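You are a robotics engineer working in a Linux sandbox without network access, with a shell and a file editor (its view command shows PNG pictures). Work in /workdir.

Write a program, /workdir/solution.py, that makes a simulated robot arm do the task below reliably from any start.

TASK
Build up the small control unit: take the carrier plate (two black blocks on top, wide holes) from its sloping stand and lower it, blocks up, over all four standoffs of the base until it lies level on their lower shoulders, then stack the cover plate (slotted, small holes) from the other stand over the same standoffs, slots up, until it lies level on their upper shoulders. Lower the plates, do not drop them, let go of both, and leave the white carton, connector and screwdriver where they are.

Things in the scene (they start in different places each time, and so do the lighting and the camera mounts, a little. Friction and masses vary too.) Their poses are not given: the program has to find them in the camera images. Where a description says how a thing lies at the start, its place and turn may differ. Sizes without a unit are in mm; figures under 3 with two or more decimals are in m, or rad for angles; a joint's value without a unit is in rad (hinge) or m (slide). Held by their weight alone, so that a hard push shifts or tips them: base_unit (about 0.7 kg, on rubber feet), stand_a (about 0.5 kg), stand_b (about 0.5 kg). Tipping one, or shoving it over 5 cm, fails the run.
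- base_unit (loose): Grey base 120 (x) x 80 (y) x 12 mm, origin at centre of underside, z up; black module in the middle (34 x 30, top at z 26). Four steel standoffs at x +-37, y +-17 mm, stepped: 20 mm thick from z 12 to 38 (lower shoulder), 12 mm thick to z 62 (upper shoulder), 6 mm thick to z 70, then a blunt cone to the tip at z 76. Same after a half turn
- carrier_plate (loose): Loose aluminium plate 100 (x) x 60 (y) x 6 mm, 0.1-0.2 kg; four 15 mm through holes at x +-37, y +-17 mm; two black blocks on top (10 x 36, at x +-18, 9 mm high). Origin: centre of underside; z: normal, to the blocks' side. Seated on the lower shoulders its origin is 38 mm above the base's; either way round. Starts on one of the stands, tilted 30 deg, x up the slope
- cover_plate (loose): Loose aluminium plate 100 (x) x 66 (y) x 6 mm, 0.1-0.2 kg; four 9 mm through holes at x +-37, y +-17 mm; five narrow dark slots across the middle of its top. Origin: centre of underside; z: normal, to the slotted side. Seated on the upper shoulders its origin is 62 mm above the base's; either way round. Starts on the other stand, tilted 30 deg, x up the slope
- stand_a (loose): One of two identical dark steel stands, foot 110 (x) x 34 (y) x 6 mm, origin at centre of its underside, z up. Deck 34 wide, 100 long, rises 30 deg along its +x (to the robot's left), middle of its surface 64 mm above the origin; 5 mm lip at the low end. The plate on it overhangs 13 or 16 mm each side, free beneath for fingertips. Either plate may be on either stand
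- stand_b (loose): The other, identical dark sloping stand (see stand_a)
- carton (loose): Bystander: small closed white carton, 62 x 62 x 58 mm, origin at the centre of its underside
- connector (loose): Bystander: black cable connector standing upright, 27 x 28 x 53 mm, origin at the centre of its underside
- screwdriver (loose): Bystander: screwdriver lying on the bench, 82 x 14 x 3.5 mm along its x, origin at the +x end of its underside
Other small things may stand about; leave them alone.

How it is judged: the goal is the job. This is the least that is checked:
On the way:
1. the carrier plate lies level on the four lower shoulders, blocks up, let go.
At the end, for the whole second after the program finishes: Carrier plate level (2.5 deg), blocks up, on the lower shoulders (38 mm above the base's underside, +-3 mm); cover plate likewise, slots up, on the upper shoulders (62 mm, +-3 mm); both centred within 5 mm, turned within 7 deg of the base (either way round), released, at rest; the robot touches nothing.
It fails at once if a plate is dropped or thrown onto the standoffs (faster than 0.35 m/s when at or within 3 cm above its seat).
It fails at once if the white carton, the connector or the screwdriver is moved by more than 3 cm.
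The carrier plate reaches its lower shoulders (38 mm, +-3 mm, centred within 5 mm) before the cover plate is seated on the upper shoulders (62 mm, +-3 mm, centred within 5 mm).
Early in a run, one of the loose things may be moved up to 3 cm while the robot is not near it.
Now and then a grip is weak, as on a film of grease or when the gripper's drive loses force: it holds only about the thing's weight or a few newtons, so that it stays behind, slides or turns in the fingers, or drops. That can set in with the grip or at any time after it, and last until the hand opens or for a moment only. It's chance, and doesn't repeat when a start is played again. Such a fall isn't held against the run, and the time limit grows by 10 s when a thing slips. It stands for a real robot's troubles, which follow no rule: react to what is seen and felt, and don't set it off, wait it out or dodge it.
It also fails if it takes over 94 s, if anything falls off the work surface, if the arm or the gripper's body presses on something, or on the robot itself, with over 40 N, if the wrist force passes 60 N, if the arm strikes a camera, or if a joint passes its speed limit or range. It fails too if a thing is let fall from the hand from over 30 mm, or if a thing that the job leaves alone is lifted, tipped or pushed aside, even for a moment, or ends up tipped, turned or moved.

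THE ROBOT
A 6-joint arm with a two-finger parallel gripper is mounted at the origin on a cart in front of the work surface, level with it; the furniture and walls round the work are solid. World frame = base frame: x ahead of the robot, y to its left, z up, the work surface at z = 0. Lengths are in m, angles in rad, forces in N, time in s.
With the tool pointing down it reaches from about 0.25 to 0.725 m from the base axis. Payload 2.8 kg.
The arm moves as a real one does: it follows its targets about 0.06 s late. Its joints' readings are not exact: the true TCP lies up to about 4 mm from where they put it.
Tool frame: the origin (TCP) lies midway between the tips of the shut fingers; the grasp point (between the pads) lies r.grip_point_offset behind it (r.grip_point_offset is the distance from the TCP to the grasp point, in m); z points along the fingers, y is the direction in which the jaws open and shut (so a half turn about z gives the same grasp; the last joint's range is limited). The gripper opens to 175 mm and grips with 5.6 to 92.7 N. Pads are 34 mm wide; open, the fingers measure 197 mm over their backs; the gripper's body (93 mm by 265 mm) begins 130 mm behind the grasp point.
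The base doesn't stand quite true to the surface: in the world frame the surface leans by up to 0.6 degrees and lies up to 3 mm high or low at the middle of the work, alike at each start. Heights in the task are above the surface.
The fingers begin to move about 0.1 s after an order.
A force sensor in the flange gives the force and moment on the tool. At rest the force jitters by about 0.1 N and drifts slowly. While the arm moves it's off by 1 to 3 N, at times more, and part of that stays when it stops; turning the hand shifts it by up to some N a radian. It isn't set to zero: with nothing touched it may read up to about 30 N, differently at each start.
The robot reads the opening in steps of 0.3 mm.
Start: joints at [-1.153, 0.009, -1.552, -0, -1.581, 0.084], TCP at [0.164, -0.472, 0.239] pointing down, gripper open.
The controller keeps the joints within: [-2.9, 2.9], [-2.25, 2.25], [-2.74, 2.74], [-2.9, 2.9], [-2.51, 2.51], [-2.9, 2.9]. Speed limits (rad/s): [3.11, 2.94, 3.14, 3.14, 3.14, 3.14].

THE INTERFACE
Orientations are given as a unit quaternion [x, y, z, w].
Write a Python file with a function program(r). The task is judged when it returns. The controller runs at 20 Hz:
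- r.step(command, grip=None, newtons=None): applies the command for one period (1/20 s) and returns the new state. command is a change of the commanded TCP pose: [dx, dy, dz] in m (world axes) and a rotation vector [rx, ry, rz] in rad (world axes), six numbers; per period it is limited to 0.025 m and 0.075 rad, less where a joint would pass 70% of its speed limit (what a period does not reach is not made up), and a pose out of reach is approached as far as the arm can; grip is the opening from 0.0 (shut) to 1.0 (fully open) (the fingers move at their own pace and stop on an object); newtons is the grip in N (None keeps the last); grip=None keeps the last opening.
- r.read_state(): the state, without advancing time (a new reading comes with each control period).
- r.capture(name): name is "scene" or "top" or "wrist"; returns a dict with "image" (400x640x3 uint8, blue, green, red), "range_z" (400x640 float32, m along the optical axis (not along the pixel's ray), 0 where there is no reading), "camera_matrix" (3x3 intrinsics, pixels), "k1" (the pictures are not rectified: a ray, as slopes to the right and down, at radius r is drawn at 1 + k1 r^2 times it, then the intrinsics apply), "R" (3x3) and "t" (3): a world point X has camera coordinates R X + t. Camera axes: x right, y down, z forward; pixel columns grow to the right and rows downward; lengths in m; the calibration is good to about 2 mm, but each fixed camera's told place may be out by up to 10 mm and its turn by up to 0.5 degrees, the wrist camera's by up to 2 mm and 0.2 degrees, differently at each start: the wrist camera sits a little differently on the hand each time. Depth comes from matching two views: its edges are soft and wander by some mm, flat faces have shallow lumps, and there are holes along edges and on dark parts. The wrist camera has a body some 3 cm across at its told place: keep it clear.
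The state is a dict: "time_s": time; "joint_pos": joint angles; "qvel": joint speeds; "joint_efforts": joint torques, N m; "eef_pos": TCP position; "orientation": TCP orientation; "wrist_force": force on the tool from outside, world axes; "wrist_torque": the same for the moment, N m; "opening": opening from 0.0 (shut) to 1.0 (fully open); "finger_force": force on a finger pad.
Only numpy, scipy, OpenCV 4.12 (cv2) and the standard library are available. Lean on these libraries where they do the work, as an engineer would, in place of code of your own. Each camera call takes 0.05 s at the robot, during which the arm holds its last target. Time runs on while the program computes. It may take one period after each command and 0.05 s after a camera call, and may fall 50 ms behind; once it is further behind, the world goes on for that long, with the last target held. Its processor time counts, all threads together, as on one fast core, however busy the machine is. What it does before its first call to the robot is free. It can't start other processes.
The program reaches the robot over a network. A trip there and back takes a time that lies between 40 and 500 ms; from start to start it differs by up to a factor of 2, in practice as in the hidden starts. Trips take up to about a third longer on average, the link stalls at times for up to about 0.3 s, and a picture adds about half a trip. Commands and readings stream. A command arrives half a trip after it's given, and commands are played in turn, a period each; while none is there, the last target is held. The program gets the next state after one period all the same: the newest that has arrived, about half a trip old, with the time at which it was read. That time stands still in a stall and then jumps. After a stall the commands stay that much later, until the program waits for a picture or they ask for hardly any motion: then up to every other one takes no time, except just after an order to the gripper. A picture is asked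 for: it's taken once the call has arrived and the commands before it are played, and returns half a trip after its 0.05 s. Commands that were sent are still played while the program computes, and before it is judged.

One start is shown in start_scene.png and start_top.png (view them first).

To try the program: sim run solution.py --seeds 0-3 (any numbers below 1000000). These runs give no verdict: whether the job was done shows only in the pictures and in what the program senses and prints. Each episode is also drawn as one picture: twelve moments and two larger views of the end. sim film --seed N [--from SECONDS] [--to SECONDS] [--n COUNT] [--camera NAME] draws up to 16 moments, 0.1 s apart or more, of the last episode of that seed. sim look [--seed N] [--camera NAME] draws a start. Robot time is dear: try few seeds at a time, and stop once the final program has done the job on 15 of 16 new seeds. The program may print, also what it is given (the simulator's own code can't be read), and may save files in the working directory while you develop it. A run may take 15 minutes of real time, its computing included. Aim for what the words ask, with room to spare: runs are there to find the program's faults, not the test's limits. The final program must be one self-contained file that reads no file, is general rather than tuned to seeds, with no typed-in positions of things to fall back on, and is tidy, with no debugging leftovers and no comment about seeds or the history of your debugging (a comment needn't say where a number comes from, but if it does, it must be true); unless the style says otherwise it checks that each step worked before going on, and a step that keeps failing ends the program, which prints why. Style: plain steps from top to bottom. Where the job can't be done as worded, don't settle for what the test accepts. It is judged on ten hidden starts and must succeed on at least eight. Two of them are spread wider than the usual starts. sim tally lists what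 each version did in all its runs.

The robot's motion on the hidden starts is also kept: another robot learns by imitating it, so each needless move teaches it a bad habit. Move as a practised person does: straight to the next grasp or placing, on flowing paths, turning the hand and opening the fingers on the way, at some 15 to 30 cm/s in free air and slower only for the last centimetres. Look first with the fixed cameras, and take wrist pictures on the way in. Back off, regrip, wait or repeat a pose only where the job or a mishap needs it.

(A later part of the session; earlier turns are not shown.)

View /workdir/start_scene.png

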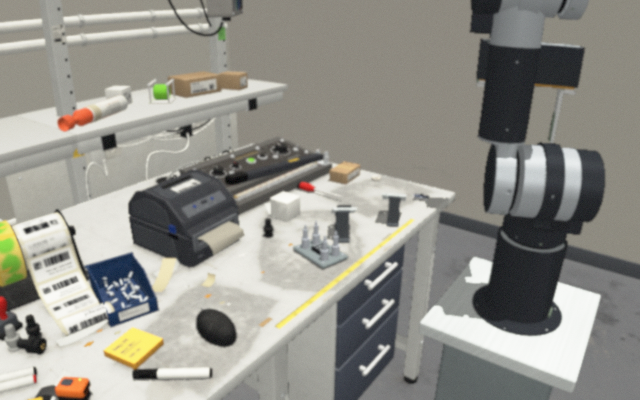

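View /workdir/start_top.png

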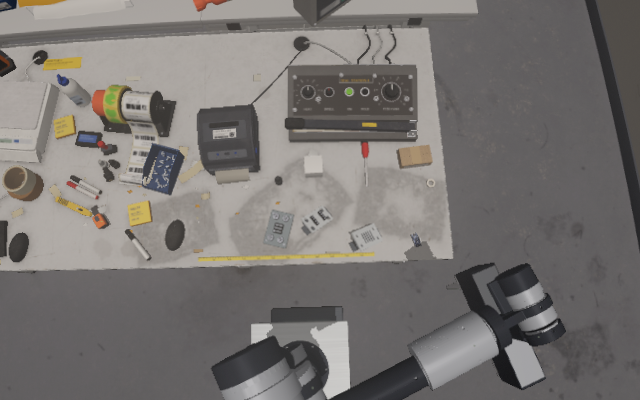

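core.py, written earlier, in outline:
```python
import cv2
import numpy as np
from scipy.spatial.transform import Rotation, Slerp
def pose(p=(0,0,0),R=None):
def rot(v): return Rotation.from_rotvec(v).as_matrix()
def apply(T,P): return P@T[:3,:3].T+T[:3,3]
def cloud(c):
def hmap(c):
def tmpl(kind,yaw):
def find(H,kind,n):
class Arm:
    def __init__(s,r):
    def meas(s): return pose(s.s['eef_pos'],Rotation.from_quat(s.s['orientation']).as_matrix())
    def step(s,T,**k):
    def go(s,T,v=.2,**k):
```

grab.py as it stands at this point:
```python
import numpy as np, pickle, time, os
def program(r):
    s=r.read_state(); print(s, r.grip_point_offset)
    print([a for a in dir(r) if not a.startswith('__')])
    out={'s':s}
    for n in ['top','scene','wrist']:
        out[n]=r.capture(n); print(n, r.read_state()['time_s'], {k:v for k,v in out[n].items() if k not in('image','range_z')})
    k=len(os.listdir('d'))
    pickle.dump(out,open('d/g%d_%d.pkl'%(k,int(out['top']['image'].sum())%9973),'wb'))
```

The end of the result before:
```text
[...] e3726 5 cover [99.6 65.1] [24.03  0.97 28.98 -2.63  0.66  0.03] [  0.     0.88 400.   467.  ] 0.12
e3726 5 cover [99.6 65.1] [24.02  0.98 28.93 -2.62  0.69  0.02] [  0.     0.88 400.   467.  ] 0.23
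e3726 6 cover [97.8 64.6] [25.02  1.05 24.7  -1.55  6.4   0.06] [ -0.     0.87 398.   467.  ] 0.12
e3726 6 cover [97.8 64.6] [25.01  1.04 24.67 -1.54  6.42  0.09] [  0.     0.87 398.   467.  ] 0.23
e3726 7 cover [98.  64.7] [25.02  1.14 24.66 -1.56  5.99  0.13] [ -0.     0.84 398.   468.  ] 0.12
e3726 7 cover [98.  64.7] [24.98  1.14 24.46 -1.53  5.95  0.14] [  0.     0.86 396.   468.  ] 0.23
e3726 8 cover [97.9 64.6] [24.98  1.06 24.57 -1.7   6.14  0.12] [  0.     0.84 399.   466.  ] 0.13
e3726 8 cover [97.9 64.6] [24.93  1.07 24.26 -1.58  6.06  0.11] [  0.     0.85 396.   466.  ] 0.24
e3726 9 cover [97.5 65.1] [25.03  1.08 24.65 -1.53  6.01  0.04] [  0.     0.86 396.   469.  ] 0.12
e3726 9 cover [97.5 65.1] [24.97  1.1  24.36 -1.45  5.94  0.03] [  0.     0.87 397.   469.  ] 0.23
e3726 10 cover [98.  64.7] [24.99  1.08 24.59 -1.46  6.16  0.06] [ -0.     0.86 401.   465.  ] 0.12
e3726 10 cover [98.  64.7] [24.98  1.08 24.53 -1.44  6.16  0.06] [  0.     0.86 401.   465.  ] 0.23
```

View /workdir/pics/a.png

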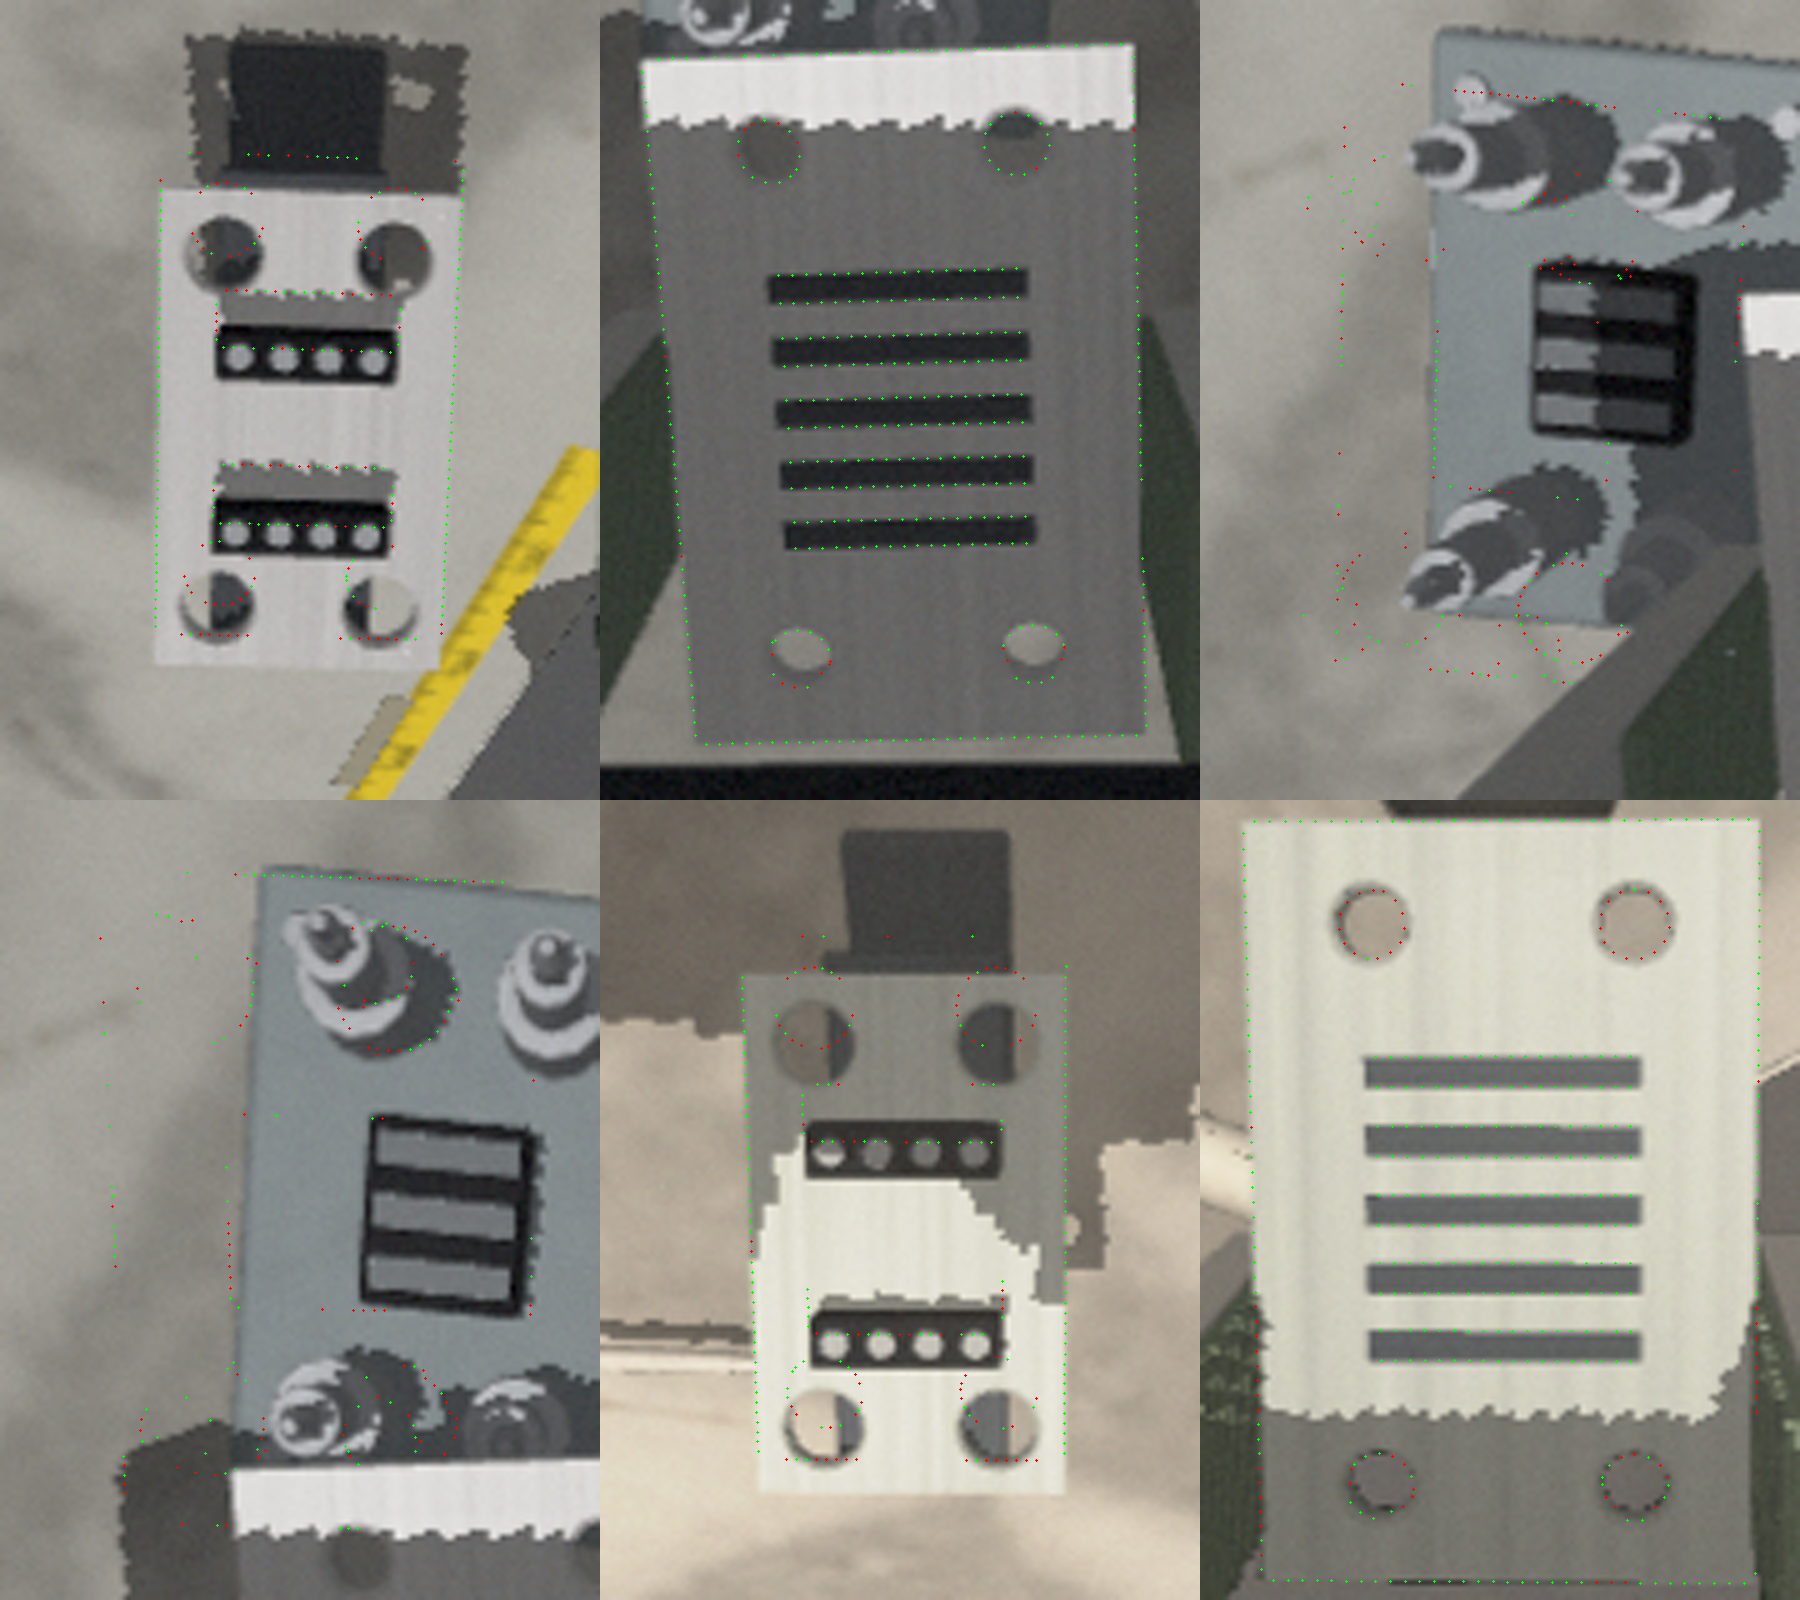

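```bash
cd /workdir; cat > k.py <<'E'
from core import *
import pickle
from scipy.optimize import least_squares
np.set_printoptions(precision=4,suppress=True,linewidth=170)
L=[];
for f in('e3932','e3726'): L+=pickle.load(open('d/%s.pkl'%f,'rb'))[1]
Q=np.array([s['joint_pos'] for T,s in L]);P=np.array([s['eef_pos'] for T,s in L]);R=Rotation.from_quat([s['orientation'] for T,s in L])
l=pickle.load(open('d/e3726.pkl','rb'))[1]
for T,s in l[20:120:5]:print(s['time_s'],T[:3,3],s['eef_pos'],s['joint_pos'])
import itertools
best=[]
for sg in itertools.product([1,-1],repeat=5):
    ax=np.array([[0,0,1],[0,sg[0],0],[0,sg[1],0],[0,0,sg[2]],[0,sg[3],0],[0,0,sg[4]]])
    A=Rotation.identity(len(Q))
    for i in range(6):A=A*Rotation.from_rotvec(Q[:,i:i+1]*ax[i])
    E=A.inv()*R;best.append(((E*E.mean().inv()).magnitude().std(),sg,E.mean().as_rotvec()))
best.sort(key=lambda a:a[0]);print(best[:2]);sg=best[0][1]
ax=np.array([[0,0,1],[0,sg[0],0],[0,sg[1],0],[0,0,sg[2]],[0,sg[3],0],[0,0,sg[4]]])
A=Rotation.identity(len(Q));Ms=[]
for i in range(6):A=A*Rotation.from_rotvec(Q[:,i:i+1]*ax[i]);Ms.append(A.as_matrix())
X=np.concatenate([Ms[0],Ms[1][:,:,[0,2]],Ms[2][:,:,[0,2]],Ms[3][:,:,[1]],Ms[4][:,:,[0,2]]],2).reshape(-1,10)
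w=np.linalg.lstsq(X,P.ravel(),rcond=None)[0];print(w,abs(X@w-P.ravel()).max())
E
python3 k.py
```

```text
1.8583 [ 0.2605 -0.449   0.2175] [ 0.236  -0.4552  0.2233] [-1.0316  0.1453 -1.4391  0.026  -1.6415  0.2324]
2.1 [ 0.303  -0.4388  0.2085] [ 0.2739 -0.4461  0.2152] [-0.9772  0.2271 -1.3651  0.0475 -1.6757  0.3017]
2.3583 [ 0.3486 -0.4279  0.1989] [ 0.3191 -0.4352  0.2056] [-0.9197  0.3325 -1.2626  0.0788 -1.7199  0.3785]
2.5917 [ 0.3955 -0.4167  0.189 ] [ 0.3623 -0.4248  0.1965] [-0.8715  0.4417 -1.1485  0.1137 -1.7668  0.4478]
2.85 [ 0.4416 -0.4057  0.1792] [ 0.4108 -0.4132  0.1861] [-0.8241  0.5756 -0.998   0.1582 -1.8272  0.5233]
3.1 [ 0.4849 -0.3954  0.1701] [ 0.4562 -0.4022  0.1764] [-0.7851  0.7163 -0.8269  0.2054 -1.895   0.5956]
3.3583 [ 0.5232 -0.3862  0.162 ] [ 0.4994 -0.3918  0.1673] [-0.7521  0.8742 -0.6186  0.2575 -1.9765  0.6713]
3.6 [ 0.5547 -0.3787  0.1554] [ 0.5345 -0.3832  0.1602] [-0.728   1.0432 -0.3754  0.3101 -2.0715  0.7478]
3.85 [ 0.5772 -0.3733  0.1506] [ 0.5617 -0.3757  0.152 ] [-0.7109  1.3014  0.0331  0.3801 -2.223   0.8516]
4.1 [ 0.5887 -0.3706  0.1482] [ 0.5703 -0.3623  0.1469] [-0.7     1.3155  0.0401  0.4069 -2.2238  0.8849]
4.5667 [ 0.5898 -0.3703  0.1479] [ 0.5758 -0.3585  0.1448] [-0.6961  1.3186  0.0401  0.4168 -2.2162  0.8964]
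5.0167 [ 0.5883 -0.3638  0.1479] [ 0.5775 -0.358   0.1398] [-0.696   1.2968 -0.009   0.4136 -2.1911  0.8848]
5.2583 [ 0.5827 -0.3399  0.1479] [ 0.5737 -0.3453  0.1426] [-0.6868  1.1328 -0.2799  0.3909 -2.0894  0.8473]
5.5167 [ 0.5742 -0.3031  0.1479] [ 0.5674 -0.3167  0.1424] [-0.6636  0.9762 -0.5347  0.3807 -1.9896  0.8304]
5.7667 [ 0.5637 -0.2581  0.1479] [ 0.5579 -0.2767  0.1426] [-0.6291  0.8284 -0.7642  0.3797 -1.9012  0.831 ]
6.0167 [ 0.5524 -0.2097  0.1479] [ 0.5464 -0.231   0.1426] [-0.5853  0.6939 -0.9633  0.3836 -1.8249  0.8482]
6.2583 [ 0.5415 -0.1628  0.1479] [ 0.5357 -0.1841  0.1428] [-0.5369  0.5792 -1.1253  0.3949 -1.7629  0.8752]
6.5083 [ 0.532  -0.1221  0.1479] [ 0.5253 -0.1385  0.1431] [-0.485   0.4799 -1.2589  0.4083 -1.7111  0.9092]
6.7667 [ 0.5251 -0.0925  0.1479] [ 0.5163 -0.0995  0.1433] [-0.4365  0.4022 -1.3589  0.421  -1.6714  0.9437]
7.0083 [ 0.5219 -0.0787  0.1479] [ 0.5102 -0.0748  0.1437] [-0.4039  0.3547 -1.4176  0.4294 -1.6479  0.9677]
[(np.float64(1.2363563216659927e-16), (1, -1, 1, -1, 1), array([ 0.    , -0.    ,  3.1416])), (np.float64(0.1100691262158491), (1, -1, -1, -1, 1), array([0.6636, 0.4684, 3.0027]))]
[ 0.      0.0087  0.289  -0.      0.3514 -0.      0.4953 -0.0504  0.      0.4069] 1.7486012637846216e-15
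```

```bash
cd /workdir; cat > solution.py <<'E'
"""Stack the carrier plate and then the cover plate over the standoffs of the base.

The top camera finds the parts roughly. The wrist camera measures a plate just before it is
grasped, and the held plate and the base together, in one picture, just before it is lowered.
Poses are 4x4 matrices; lengths are in m, angles in rad.
"""
import cv2
import numpy as np
from numpy.linalg import inv, norm
from scipy.ndimage import convolve1d
from scipy.optimize import least_squares
from scipy.spatial.transform import Rotation

cv2.setNumThreads(1)

# The parts
HOLES = [(x, y) for x in (-0.037, 0.037) for y in (-0.017, 0.017)]
THICKNESS = 0.006
TIP_HEIGHT = 0.076
SLOPE = np.radians(30)

# The robot
PERIOD = 0.05
FULL_OPENING = 0.175
PAD_HALF_WIDTH = 0.017
FINGER_THICKNESS = 0.011
SHOULDER = np.array([0, 0, 0.289])
WRIST_TO_TCP = 0.407
REACH = 0.825           # shoulder to wrist, with the elbow still a little bent

# The motions
FAST, NEAR, SLOW = 0.27, 0.11, 0.03
TURN_RATE = 1.15
GRIP_FORCE = 20         # light enough for a blocked plate to slide rather than load the wrist
LOOK_DISTANCE = 0.07    # from the pose of the wrist picture to the grasp
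CARRY_HEIGHT = 0.125
ATTEMPTS = 4


class Failure(Exception):
    """A step that cannot be made to work."""


# ---------------------------------------------------------------- geometry

def shift(x=0.0, y=0.0, z=0.0):
    T = np.eye(4)
    T[:3, 3] = x, y, z
    return T


def turn(x=0.0, y=0.0, z=0.0):
    T = np.eye(4)
    T[:3, :3] = Rotation.from_rotvec([x, y, z]).as_matrix()
    return T


def apply(T, points):
    return points @ T[:3, :3].T + T[:3, 3]


def rotation_vector(T):
    return Rotation.from_matrix(T[:3, :3]).as_rotvec()


def tilt(T):
    return np.arccos(np.clip(T[2, 2], -1, 1))


def heading(T):
    return np.arctan2(T[1, 0], T[0, 0])


def facing(T, direction):
    """Of a part's two half turns, the one whose x axis points along direction."""
    return T if T[:3, 0] @ direction >= 0 else T @ turn(z=np.pi)


def fit_plane(points):
    """A frame in the middle of the points, its z along their upward normal."""
    normal = np.linalg.eigh(np.cov(points.T))[1][:, 0]
    normal = normal if normal[2] > 0 else -normal
    axis = np.cross([0, 0, 1], normal)
    angle = np.arctan2(norm(axis), normal[2])
    return shift(*points.mean(0)) @ turn(*axis * angle / max(norm(axis), 1e-9))


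# ---------------------------------------------------------------- models of the parts
# An edge sample is (x, y, z, outward x, outward y, height of the wall below, 1 if black).

def box_edges(half_x, half_y, z, wall, black=False, centre_x=0.0, corner=0.0015):
    def along(half):
        return np.linspace(corner - half, half - corner, int(half / 0.001))
    return ([(centre_x + s * half_x, y, z, s, 0, wall, black) for s in (-1, 1) for y in along(half_y)]
            + [(centre_x + x, s * half_y, z, 0, s, wall, black) for s in (-1, 1) for x in along(half_x)])


def ring_edges(radius, z, wall, outward):
    angles = np.linspace(0, 2 * np.pi, int(radius / 0.0003), endpoint=False)
    return [(x + radius * c, y + radius * s, z, outward * c, outward * s, wall, False)
            for x, y in HOLES for c, s in zip(np.cos(angles), np.sin(angles))]


def within(x, y, half_x, half_y):
    return (abs(x) < half_x) & (abs(y) < half_y)


def hole_distance(x, y):
    return np.hypot(abs(x) - 0.037, abs(y) - 0.017)


def carrier_height(x, y):
    plate = within(x, y, 0.05, 0.03) & (hole_distance(x, y) > 0.0075)
    return np.select([within(abs(x) - 0.018, y, 0.005, 0.018), plate], [0.015, THICKNESS])


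def cover_height(x, y):
    return THICKNESS * (within(x, y, 0.05, 0.033) & (hole_distance(x, y) > 0.0045))


def base_height(x, y):
    r = hole_distance(x, y)
    return np.select([r < 0.006, r < 0.01, within(x, y, 0.017, 0.015), within(x, y, 0.06, 0.04)],
                     [0.062, 0.038, 0.026, 0.012])


def stack_height(x, y):
    carrier = carrier_height(x, y)
    return np.maximum(base_height(x, y), (carrier > 0) * (0.038 + carrier))


def sloping_height(x, y):
    return within(x, y, 0.05 * np.cos(SLOPE), 0.0315) * (0.071 + x * np.tan(SLOPE))


class Model:
    """A part as the cameras see it: its height over (x, y), its edges and its largest flat face."""

    def __init__(self, name, half_size, height, levels, edges=(), face_z=0.0, seat=None):
        self.name, self.half_size, self.height, self.levels = name, half_size, height, levels
        self.edges, self.seat = np.array(edges, float), seat
        x, y = np.mgrid[-0.06:0.06:0.002, -0.04:0.04:0.002]
        self.top = height(x, y).max()
        flat = cv2.erode((height(x, y) == face_z).astype(np.uint8), np.ones((5, 5)), borderValue=0) > 0
        self.face = np.c_[x[flat], y[flat], np.full(flat.sum(), face_z)][::2]

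    def template(self, yaw, cell, margin=0.012):
        """One layer for each level: positive inside the part, negative in the air around it."""
        n = int((norm(self.half_size) + margin) / cell)
        u, v = np.mgrid[-n:n + 1, -n:n + 1] * cell
        x, y = u * np.cos(yaw) + v * np.sin(yaw), v * np.cos(yaw) - u * np.sin(yaw)
        inside = self.height(x, y)[..., None] > self.levels
        outside = ~inside & within(x, y, *np.add(self.half_size, margin))[..., None]
        layers = inside / np.maximum(inside.sum((0, 1)), 1) - outside / outside.sum((0, 1))
        return (layers / abs(layers).sum()).astype(np.float32)


BASE_EDGES = box_edges(0.06, 0.04, 0.012, 0.012, corner=0.006) + ring_edges(0.006, 0.062, 0.024, 1)
CARRIER = Model("carrier plate", (0.05, 0.03), carrier_height, (0.003, 0.0105),
                box_edges(0.05, 0.03, THICKNESS, THICKNESS) + ring_edges(0.0075, THICKNESS, THICKNESS, -1)
                + [e for x in (-0.018, 0.018) for e in box_edges(0.005, 0.018, 0.015, 0.009, True, x)],
                THICKNESS, seat=0.038)
COVER = Model("cover plate", (0.05, 0.033), cover_height, (0.003, 0.0105),
              box_edges(0.05, 0.033, THICKNESS, THICKNESS) + ring_edges(0.0045, THICKNESS, THICKNESS, -1)
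              + [e for x in np.arange(-2, 3) * 0.009 for e in box_edges(0.002, 0.018, THICKNESS, 0, True, x)],
              THICKNESS, seat=0.062)
BASE = Model("base", (0.06, 0.04), base_height, (0.006, 0.019, 0.032, 0.046),
             BASE_EDGES + ring_edges(0.01, 0.038, 0.026, 1) + box_edges(0.017, 0.015, 0.026, 0.014, True), 0.012)
STACK = Model("base with the carrier plate", (0.06, 0.04), stack_height, (0.006, 0.035, 0.0485, 0.057),
              BASE_EDGES, 0.012)
SLOPING = Model("plate on a stand", (0.044, 0.032), sloping_height, (0.042, 0.06, 0.08, 0.104))


# ---------------------------------------------------------------- vision

def sample(image, pixels, mode=cv2.INTER_NEAREST):
    grid = pixels.reshape(len(pixels), -1, 2).astype(np.float32)
    return cv2.remap(image, grid, None, mode).reshape(pixels.shape[:-1] + image.shape[2:])


class Picture:
    """A capture, with the world point of every pixel."""

    def __init__(self, shot):
        self.focal, self.centre = np.diag(shot["camera_matrix"])[:2], shot["camera_matrix"][:2, 2]
        self.k1, self.depth = shot["k1"], shot["range_z"]
        self.colour = shot["image"].astype(np.float32)
        self.view = shift(*shot["t"])
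        self.view[:3, :3] = shot["R"]
        self.camera = inv(self.view)
        v, u = np.indices(self.depth.shape)
        x, y = (((w - c) / f).astype(np.float32) for w, c, f in zip((u, v), self.centre, self.focal))
        stretch = 1.0
        for _ in range(4):
            stretch = 1 + float(self.k1) * (x * x + y * y) / stretch ** 2
        scale = self.depth / stretch
        self.points = cv2.transform(cv2.merge([x * scale, y * scale, self.depth]), self.camera[:3])

    def project(self, points):
        """Pixels and depths of world points."""
        local = apply(self.view, points)
        slopes = local[..., :2] / local[..., 2:]
        slopes = slopes * (1 + self.k1 * (slopes ** 2).sum(-1, keepdims=True))
        return slopes * self.focal + self.centre, local[..., 2]

    def cloud(self, near, radius, step=3):
        points = self.points[::step, ::step][self.depth[::step, ::step] > 0].astype(float)
        return points[norm(points[:, :2] - near[:2], axis=1) < radius]

    def bench(self, near, radius=0.2):
        """A frame on the work surface, under the given point."""
        points, frame = self.cloud(near, radius), np.eye(4)
        for band in (0.025, 0.012, 0.006, 0.004):
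            flat = points[abs(apply(inv(frame), points)[:, 2]) < band]
            if len(flat) < 50:
                raise Failure("the work surface is not in view")
            frame = fit_plane(flat)
        return frame @ shift(*apply(inv(frame), near)[:2])


def search(picture, model, frame, yaws, extent, cell, count=1):
    """Slide and turn a model in the frame's xy plane to where the depth picture agrees best.

    Returns count (pose, score) pairs; a score of 1 is full agreement."""
    templates = [model.template(yaw, cell) for yaw in yaws]
    steps = (np.array(extent) / cell).astype(int)
    nx, ny = steps + len(templates[0]) // 2
    x, y = np.mgrid[-nx:nx + 1, -ny:ny + 1] * cell
    layers = []
    for level in model.levels:
        pixels, depth = picture.project(apply(frame, np.dstack([x, y, np.full_like(x, level)])))
        seen = sample(picture.depth, pixels)
        seen_height = (sample(picture.points, pixels) - frame[:3, 3]) @ frame[:3, 2]
        known = (seen > 0) & (seen_height < model.top + 0.015)
        layers.append(known * np.clip((depth - seen) / 0.003, -1, 1))
    layers = np.dstack(layers).astype(np.float32)
    scores = np.array([cv2.matchTemplate(layers, template, cv2.TM_CCORR) for template in templates])
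    found, apart = [], int(0.06 / cell)
    for _ in range(count):
        k, i, j = np.unravel_index(scores.argmax(), scores.shape)
        found.append((frame @ shift(*((i, j) - steps) * cell) @ turn(z=yaws[k]), scores[k, i, j]))
        scores[:, max(i - apart, 0):i + apart, max(j - apart, 0):j + apart] = -1
    return found


def visible_edges(picture, model, T):
    """The model's edge samples in view: points, normals in the picture, weights, and which are black."""
    top, wall, black = model.edges[:, :3], model.edges[:, 5], model.edges[:, 6] > 0
    outward = model.edges[:, 3:6] * (1, 1, 0)
    drop = np.outer(wall, (0, 0, -1))
    pixels = picture.project(apply(T, top))[0]
    along = picture.project(apply(T, top + 1e-4 * np.cross(outward, (0, 0, 1))))[0] - pixels
    normals = along[:, ::-1] * (1, -1) / norm(along, axis=1, keepdims=True)
    # A black wall shows its foot; a narrow bright one blurs into the edge above it.
    wall_seen = ((apply(inv(T), picture.camera[:3, 3]) - top) * outward).sum(1) > 0
    width = wall_seen * abs(((picture.project(apply(T, top + drop))[0] - pixels) * normals).sum(1))
    narrow = ~black & (width < 2.5)
    points = top + drop * (wall_seen * (black + 0.5 * narrow))[:, None]
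    weights = 1 / (1 + narrow * (width / 0.8) ** 2)
    pixels, depth = picture.project(apply(T, points))
    seen = sample(picture.depth, pixels)
    inside = (pixels > 3).all(1) & (pixels < np.array(picture.depth.shape[::-1]) - 4).all(1)
    keep = inside & ((seen == 0) | (seen > depth - 0.012))
    return points[keep], normals[keep], weights[keep], black[keep]


ACROSS = np.arange(-12, 12.1, 0.5)


def contrast(picture, pixels, normals):
    """Colour gradient and brightness at the offsets ACROSS each edge sample."""
    offsets = np.r_[ACROSS[0] - 0.5, ACROSS, ACROSS[-1] + 0.5]
    profile = sample(picture.colour, pixels[:, None] + offsets[:, None] * normals[:, None], cv2.INTER_LINEAR)
    return norm(profile[:, 2:] - profile[:, :-2], axis=2), profile[:, 1:-1].mean(2)


def refine(picture, model, T, level=False):
    """Fit the model's edges to the colour picture and its face to the depth; level keeps the tilt.

    Returns the pose, or None if the picture does not bear it out."""
    def moved(change):
        return T @ shift(*change[:3]) @ turn(*change[3:])

    def offsets(pose):
        return ((picture.project(apply(pose, points))[0] - pixels) * normals).sum(1)

    def residuals(values):
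        pose = moved(values @ freedoms)
        return np.r_[(offsets(pose) - found) * trust / 0.3,
                     (apply(inv(pose), face)[:, 2] - model.face[0, 2]) / 0.001]

    freedoms = np.diag([0.001] * 3 + [0.02] * 3)[[0, 1, 2, 5] if level else slice(None)]
    for window in (None, 1.5, 1.0, 1.0):
        points, normals, weights, black = visible_edges(picture, model, T)
        if len(points) < 0.4 * len(model.edges):
            return None
        pixels, rows = picture.project(apply(T, points))[0], np.arange(len(points))
        gradient, brightness = contrast(picture, pixels, normals)
        if window is None:
            # First try all small shifts and turns, so that no edge locks on to its neighbour.
            moves = np.diag([0.0006, 0.0006, 0, 0, 0, 0.014])[[0, 1, 5]]
            trials = np.mgrid[-7:8, -7:8, -4:5].reshape(3, -1).T
            reached = trials @ [offsets(moved(move)) for move in moves]
            columns = np.clip(np.rint((reached - ACROSS[0]) * 2).astype(int), 0, len(ACROSS) - 1)
            strength = gradient / (gradient + 0.15 * brightness + 3)
            T = moved(trials[(strength[rows, columns] @ weights).argmax()] @ moves)
            continue
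        peaks = (gradient >= np.roll(gradient, 1, 1)) & (gradient > np.roll(gradient, -1, 1)) & (abs(ACROSS) < 2.6)
        best = np.clip((peaks * gradient * np.exp(-0.5 * (ACROSS / window) ** 2)).argmax(1), 1, len(ACROSS) - 2)
        before, peak, after = (gradient[rows, best + k] for k in (-1, 0, 1))
        usable = peaks[rows, best] & (peak > 5)
        found = ACROSS[best] + usable * 0.25 * (before - after) / np.minimum(before - 2 * peak + after, -1e-6)
        trust = usable * weights * peak / (peak + 10)
        face_pixels, face_depth = picture.project(apply(T, model.face))
        face = sample(picture.points, face_pixels)[abs(sample(picture.depth, face_pixels) - face_depth) < 0.006]
        T = moved(least_squares(residuals, np.zeros(len(freedoms)), loss="cauchy", max_nfev=8).x @ freedoms)
    agree = usable & (abs(offsets(T) - found) < 0.7)
    quality = min(np.average(agree, weights=weights), agree[black].mean() if black.any() else 1)
    return T if quality > 0.5 else None


def find_base(picture, model, guess):
    """The base's pose in a wrist picture, or None."""
    frame = picture.bench(guess[:3, 3]) @ turn(z=heading(guess))
    (T, score), = search(picture, model, frame, np.radians(np.arange(-24, 25, 3)), (0.07, 0.07), 0.002)
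    return refine(picture, model, T, level=True) if score > 0.35 else None


def find_plate(picture, model, near, radius):
    """A plate's pose, however it lies face up within radius of a point, or None."""
    points = picture.cloud(near, radius + 0.06)
    points = points[apply(inv(picture.bench(near, 0.3)), points)[:, 2] > 0.003]
    untried = (norm(points[:, :2] - near[:2], axis=1) < radius) & (points[:, 2] < near[2] + 0.1)
    while untried.any():
        # Grow a flat patch from the nearest point not yet tried.
        seed = points[untried][norm(points[untried] - near, axis=1).argmin()]
        distance = norm(points - seed, axis=1)
        patch = distance < 0.009
        untried &= ~patch
        for size in (0.02, 0.04, 0.08):
            if patch.sum() < 8:
                break
            frame = fit_plane(points[patch])
            patch = (abs(apply(inv(frame), points)[:, 2]) < 0.002) & (distance < size)
        area = patch.sum() * (3 * picture.project(seed)[1]) ** 2 / picture.focal.prod()
        if area < 0.0018:
            continue
        untried &= ~patch
        frame = fit_plane(points[patch]) @ shift(z=-THICKNESS)
        (T, score), = search(picture, model, frame, np.radians(np.arange(0, 180, 4)), (0.04, 0.04), 0.002)
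        T = refine(picture, model, T) if score > 0.4 else None
        if T is not None:
            return T
    return None


def survey(picture):
    """Rough poses of the base, the carrier plate and the cover plate from the top camera."""
    def blotchiness(T):
        x, y = np.mgrid[-0.027:0.028:0.003, -0.012:0.013:0.003]
        pixels = picture.project(apply(T, np.dstack([x, y, np.full_like(x, THICKNESS)])))[0]
        profile = cv2.blur(sample(picture.colour, pixels, cv2.INTER_LINEAR).mean((1, 2)), (1, 3))
        return profile.std() / profile.mean()

    frame, extent = picture.bench(np.array([0.52, 0, 0]), 0.5), (0.23, 0.56)
    (base, score), = search(picture, BASE, frame, np.radians(np.arange(0, 180, 10)), extent, 0.004)
    stands = search(picture, SLOPING, frame, np.radians(np.arange(0, 181, 10)), extent, 0.004, count=2)
    if score < 0.35 or stands[1][1] < 0.5:
        raise Failure("the top camera does not show the base and both plates")
    cover, carrier = sorted((T @ shift(z=0.064) @ turn(y=-SLOPE) for T, _ in stands), key=blotchiness)
    return base, carrier, cover


# ---------------------------------------------------------------- motion

class Arm:
    """Streams smooth paths to the robot and keeps track of the commanded pose."""

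    def __init__(self, robot):
        self.robot = robot
        view = Picture(robot.capture("wrist")).view
        self.state = robot.read_state()
        self.target = self.measured()
        self.mount = view @ self.target     # the tool in the wrist camera's frame

    def measured(self):
        return shift(*self.state["eef_pos"]) @ turn(*Rotation.from_quat(self.state["orientation"]).as_rotvec())

    def gap(self):
        return self.state["opening"] * FULL_OPENING

    def step(self, T, gap=None):
        change = np.r_[T[:3, 3] - self.target[:3, 3], rotation_vector(T @ inv(self.target))]
        self.state = self.robot.step(change, None if gap is None else gap / FULL_OPENING, GRIP_FORCE)
        self.target = T

    def move(self, *legs, gap=None, gap_after=0.0, stop=lambda: False, blend=0.5):
        """Follow (pose, speed) legs with rounded corners; False if stop() cut the move short."""
        start = last = self.target
        times, knots = [0.0], [np.r_[start[:3, 3], 0, 0, 0]]
        for T, speed in legs:
            times.append(times[-1] + max(norm(T[:3, 3] - last[:3, 3]) / speed,
                                         norm(rotation_vector(T @ inv(last))) / TURN_RATE, PERIOD))
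            knots.append(np.r_[T[:3, 3], rotation_vector(T @ inv(start))])
            last = T
        half = round(blend / PERIOD / 2)
        clock = np.arange(1 - half, np.ceil(times[-1] / PERIOD) + half + 1) * PERIOD
        path = np.transpose([np.interp(clock, times, values) for values in np.transpose(knots)])
        window = np.hanning(2 * half + 3)
        heading_only = shift(*-start[:3, 3]) @ start
        for t, row in zip(clock, convolve1d(path, window / window.sum(), axis=0, mode="nearest")):
            self.step(shift(*row[:3]) @ turn(*row[3:]) @ heading_only, gap if t - clock[0] >= gap_after else None)
            if stop():
                return False
        return True

    def hold(self, until, seconds=1.5, gap=None):
        """Keep the pose until a condition holds; False if it does not in time."""
        for _ in range(round(seconds / PERIOD)):
            self.step(self.target, gap)
            if until():
                return True
        return False

    def look(self):
        """A wrist picture and the tool's pose as it was taken."""
        picture = Picture(self.robot.capture("wrist"))
        self.state = self.robot.read_state()
        return picture, picture.camera @ self.mount


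def in_reach(tool):
    return norm(apply(tool, np.array([0, 0, -WRIST_TO_TCP])) - SHOULDER) < REACH


def grasp_pose(arm, plate):
    """Jaws across the plate's width; the hand leans half as much as the plate, less if it is far away."""
    plate = facing(plate, (0, -1, 0))
    slope = np.arcsin(-plate[2, 0])
    for lean in slope / 2 + np.radians(np.arange(0, 25, 2)):
        tool = plate @ shift(z=THICKNESS / 2) @ turn(y=-lean) @ turn(x=np.pi) @ shift(z=arm.robot.grip_point_offset)
        if in_reach(tool @ shift(z=-LOOK_DISTANCE)):
            break
    return tool


# ---------------------------------------------------------------- the job

def program(r):
    base, carrier, cover = survey(Picture(r.capture("top")))
    arm = Arm(r)
    legs = []
    error = None
    for model, guess, under in ((CARRIER, carrier, BASE), (COVER, cover, STACK)):
        width = 2 * model.half_size[1]
        if error is not None:
            guess = error @ guess
        arm.move(*legs, (grasp_pose(arm, guess) @ shift(z=-LOOK_DISTANCE), FAST), gap=width + 0.035, gap_after=0.6)
        picture, tool = arm.look()
        plate = find_plate(picture, model, guess[:3, 3], 0.07)
        if plate is None:
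            raise Failure("plate")
        if error is None:
            error = shift(*(plate[:3, 3] - guess[:3, 3]))
            base = error @ base
        grasp = grasp_pose(arm, plate)
        arm.move((grasp @ shift(z=-0.04), FAST / 2), (grasp, NEAR), gap=width + 0.02)
        if not arm.hold(lambda: arm.state["finger_force"] > 0.5 * GRIP_FORCE, gap=0):
            raise Failure("grip")
        held = inv(grasp) @ facing(plate, grasp[:3, 0])
        base = facing(base, base[:3, 3] * (1, 1, 0))
        side = np.sign(apply(inv(base), plate[:3, 3])[1])
        view = base @ shift(-0.05, side * 0.09, CARRY_HEIGHT) @ inv(held)
        arm.move((shift(z=0.065) @ grasp, 0.16), (view, FAST))
        picture, tool = arm.look()
        plate = find_plate(picture, model, (tool @ held)[:3, 3], 0.04)
        base = find_base(picture, under, base)
        if plate is None or base is None:
            raise Failure("view")
        held = inv(tool) @ facing(plate, tool[:3, 0])
        arm.move((base @ shift(z=0.105) @ inv(held), 0.2), (base @ shift(z=0.082) @ inv(held), 0.07),
                 (base @ shift(z=model.seat - 0.001) @ inv(held), SLOW))
        arm.hold(lambda: False, 0.8)
        arm.hold(lambda: arm.gap() > width + 0.01, gap=width + 0.02)
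        picture, tool = arm.look()
        plate = find_plate(picture, model, (tool @ held)[:3, 3], 0.04)
        if plate is None:
            raise Failure("seat")
        rel = inv(base) @ facing(plate, base[:3, 0])
        print(model.name, "seated", (rel[:3, 3] * 1000).round(2), np.degrees(rotation_vector(rel)).round(2))
        legs = [(shift(z=0.085) @ arm.target, 0.2)]
    arm.move(*legs)
E
cat > devtail.py <<'E'

# ---- development logging (not part of the solution)
import pickle as _pk, traceback as _tb, os as _os
_program=program
class _R:
    def __init__(s,r): s.r=r;s.grip_point_offset=r.grip_point_offset;s.log=[];s.pics=[];s.calls=[]
    def step(s,c,grip=None,newtons=None):
        st=s.r.step(c,grip,newtons);s.log.append((np.array(c),grip,st));return st
    def read_state(s): return s.r.read_state()
    def capture(s,n):
        c=s.r.capture(n);s.pics.append(dict(c,name=n,i=len(s.log),s=s.r.read_state()));return c
def _fmt(T): return None if T is None else np.r_[T[:3,3]*1e3,Rotation.from_matrix(T[:3,:3]).as_euler('xyz',degrees=True)].round(2).tolist()
def program(r):
    R=_R(r);g=globals()
    def wrap(n):
        f=g[n]
        def w(*a,**k):
            o=f(*a,**k);R.calls.append((n,len(R.pics)-1,a[1].name,a[2:],o));print('  %.1f'%R.pics[-1]['s']['time_s'],'pic',len(R.pics)-1,n,a[1].name,_fmt(o));return o
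        g[n]=w
    wrap('find_plate');wrap('find_base')
    try:_program(R)
    except Exception:print(_tb.format_exc()[-700:])
    tag=int(R.pics[0]['image'].sum()%99991);print('tag',tag)
    _pk.dump((R.pics,R.log,R.calls),open('d/r%d.pkl'%tag,'wb'))
E
cat > t.py <<'E'
import solution as S,pickle,glob,time
from solution import *
exec(open('devtail.py').read().split('def _fmt')[1].join(['def _fmt','']).split('def program')[0])
os_=S.search
def sr(*a,**k):
    o=os_(*a,**k);print('    ',a[1].name,[round(float(x[1]),2) for x in o]);return o
S.search=sr
for f in sorted(glob.glob('d/g*.pkl')):
    t=time.time();o=survey(Picture(pickle.load(open(f,'rb'))['top']));print([_fmt(x) for x in o],time.time()-t)
for f in('e3932','e3726'):
  pics,log,b,ps=pickle.load(open('d/%s.pkl'%f,'rb'));B,A,C=survey(Picture(pics[0]))
  for i,m,g in((1,CARRIER,A),(2,CARRIER,A),(3,COVER,C),(3,CARRIER,C)):
    t=time.time();print(_fmt(find_plate(Picture(pics[i]),m,g[:3,3],.07)),time.time()-t)
  if f=='e3932':
    for i in(7,8,9):t=time.time();print(_fmt(find_base(Picture(pics[i]),BASE,B)),time.time()-t)
E
python3 t.py
```

```text
     base [0.71]
     plate on a stand [0.74, 0.73]
[[432.04, 188.03, 4.28, -0.29, 0.61, 10.0], [568.67, -435.52, 71.22, 0.7, -29.71, 99.65], [484.67, -79.53, 69.61, 0.78, -30.05, 129.61]] 2.9701766967773438
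     base [0.69]
     plate on a stand [0.78, 0.74]
[[496.05, 223.98, 9.21, -0.02, -0.35, 160.0], [564.4, -340.17, 71.46, 0.29, -30.24, 109.85], [556.4, -140.17, 71.99, 0.37, -30.14, 89.81]] 2.918821334838867
     base [0.64]
     plate on a stand [0.79, 0.77]
[[555.97, 220.02, -2.0, 0.55, 0.42, 20.0], [580.61, -324.39, 58.18, 0.68, -30.37, 89.66], [512.62, -32.4, 60.79, 0.59, -30.47, 99.7]] 2.6895933151245117
     base [0.67]
     plate on a stand [0.77, 0.69]
[[592.05, 72.0, 4.91, 0.2, -0.53, 160.0], [464.69, -299.99, 70.21, 0.61, -30.18, 109.69], [552.68, -131.99, 69.32, 0.64, -29.89, 79.68]] 2.813481092453003
     base [0.67]
     plate on a stand [0.77, 0.69]
     carrier plate [0.87]
[458.42, -297.2, 69.55, 0.13, -30.19, 107.71] 1.1913673877716064
     carrier plate [0.85]
[458.41, -297.22, 69.59, 0.45, -30.24, 107.64] 0.8535196781158447
     cover plate [0.88]
[546.8, -133.71, 68.94, 0.08, -29.84, 82.73] 0.6443402767181396
     carrier plate [0.36]
     carrier plate [0.36]
     carrier plate [0.37]
     carrier plate [0.34]
     carrier plate [0.36]
None 3.049567222595215
     base [0.76]
[587.03, 52.72, 4.33, -0.15, -0.3, 154.33] 0.7051327228546143
     base [0.79]
[585.97, 53.23, 3.72, -0.21, -0.33, 154.7] 0.681952953338623
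     base [0.59]
[586.31, 53.57, 3.6, -0.21, -0.34, 154.41] 0.7035291194915771
     base [0.64]
     plate on a stand [0.79, 0.77]
     carrier plate [0.86]
[582.77, -336.42, 68.72, 0.17, -30.53, 100.07] 1.092350721359253
     carrier plate [0.89]
[582.79, -336.43, 68.69, -0.03, -30.34, 100.01] 0.7233583927154541
     cover plate [0.9]
[520.1, -48.9, 68.07, 0.14, -30.13, 103.94] 1.8560068607330322
     carrier plate [0.37]
     carrier plate [0.36]
     carrier plate [0.37]
     carrier plate [0.38]
None 2.8002612590789795
```

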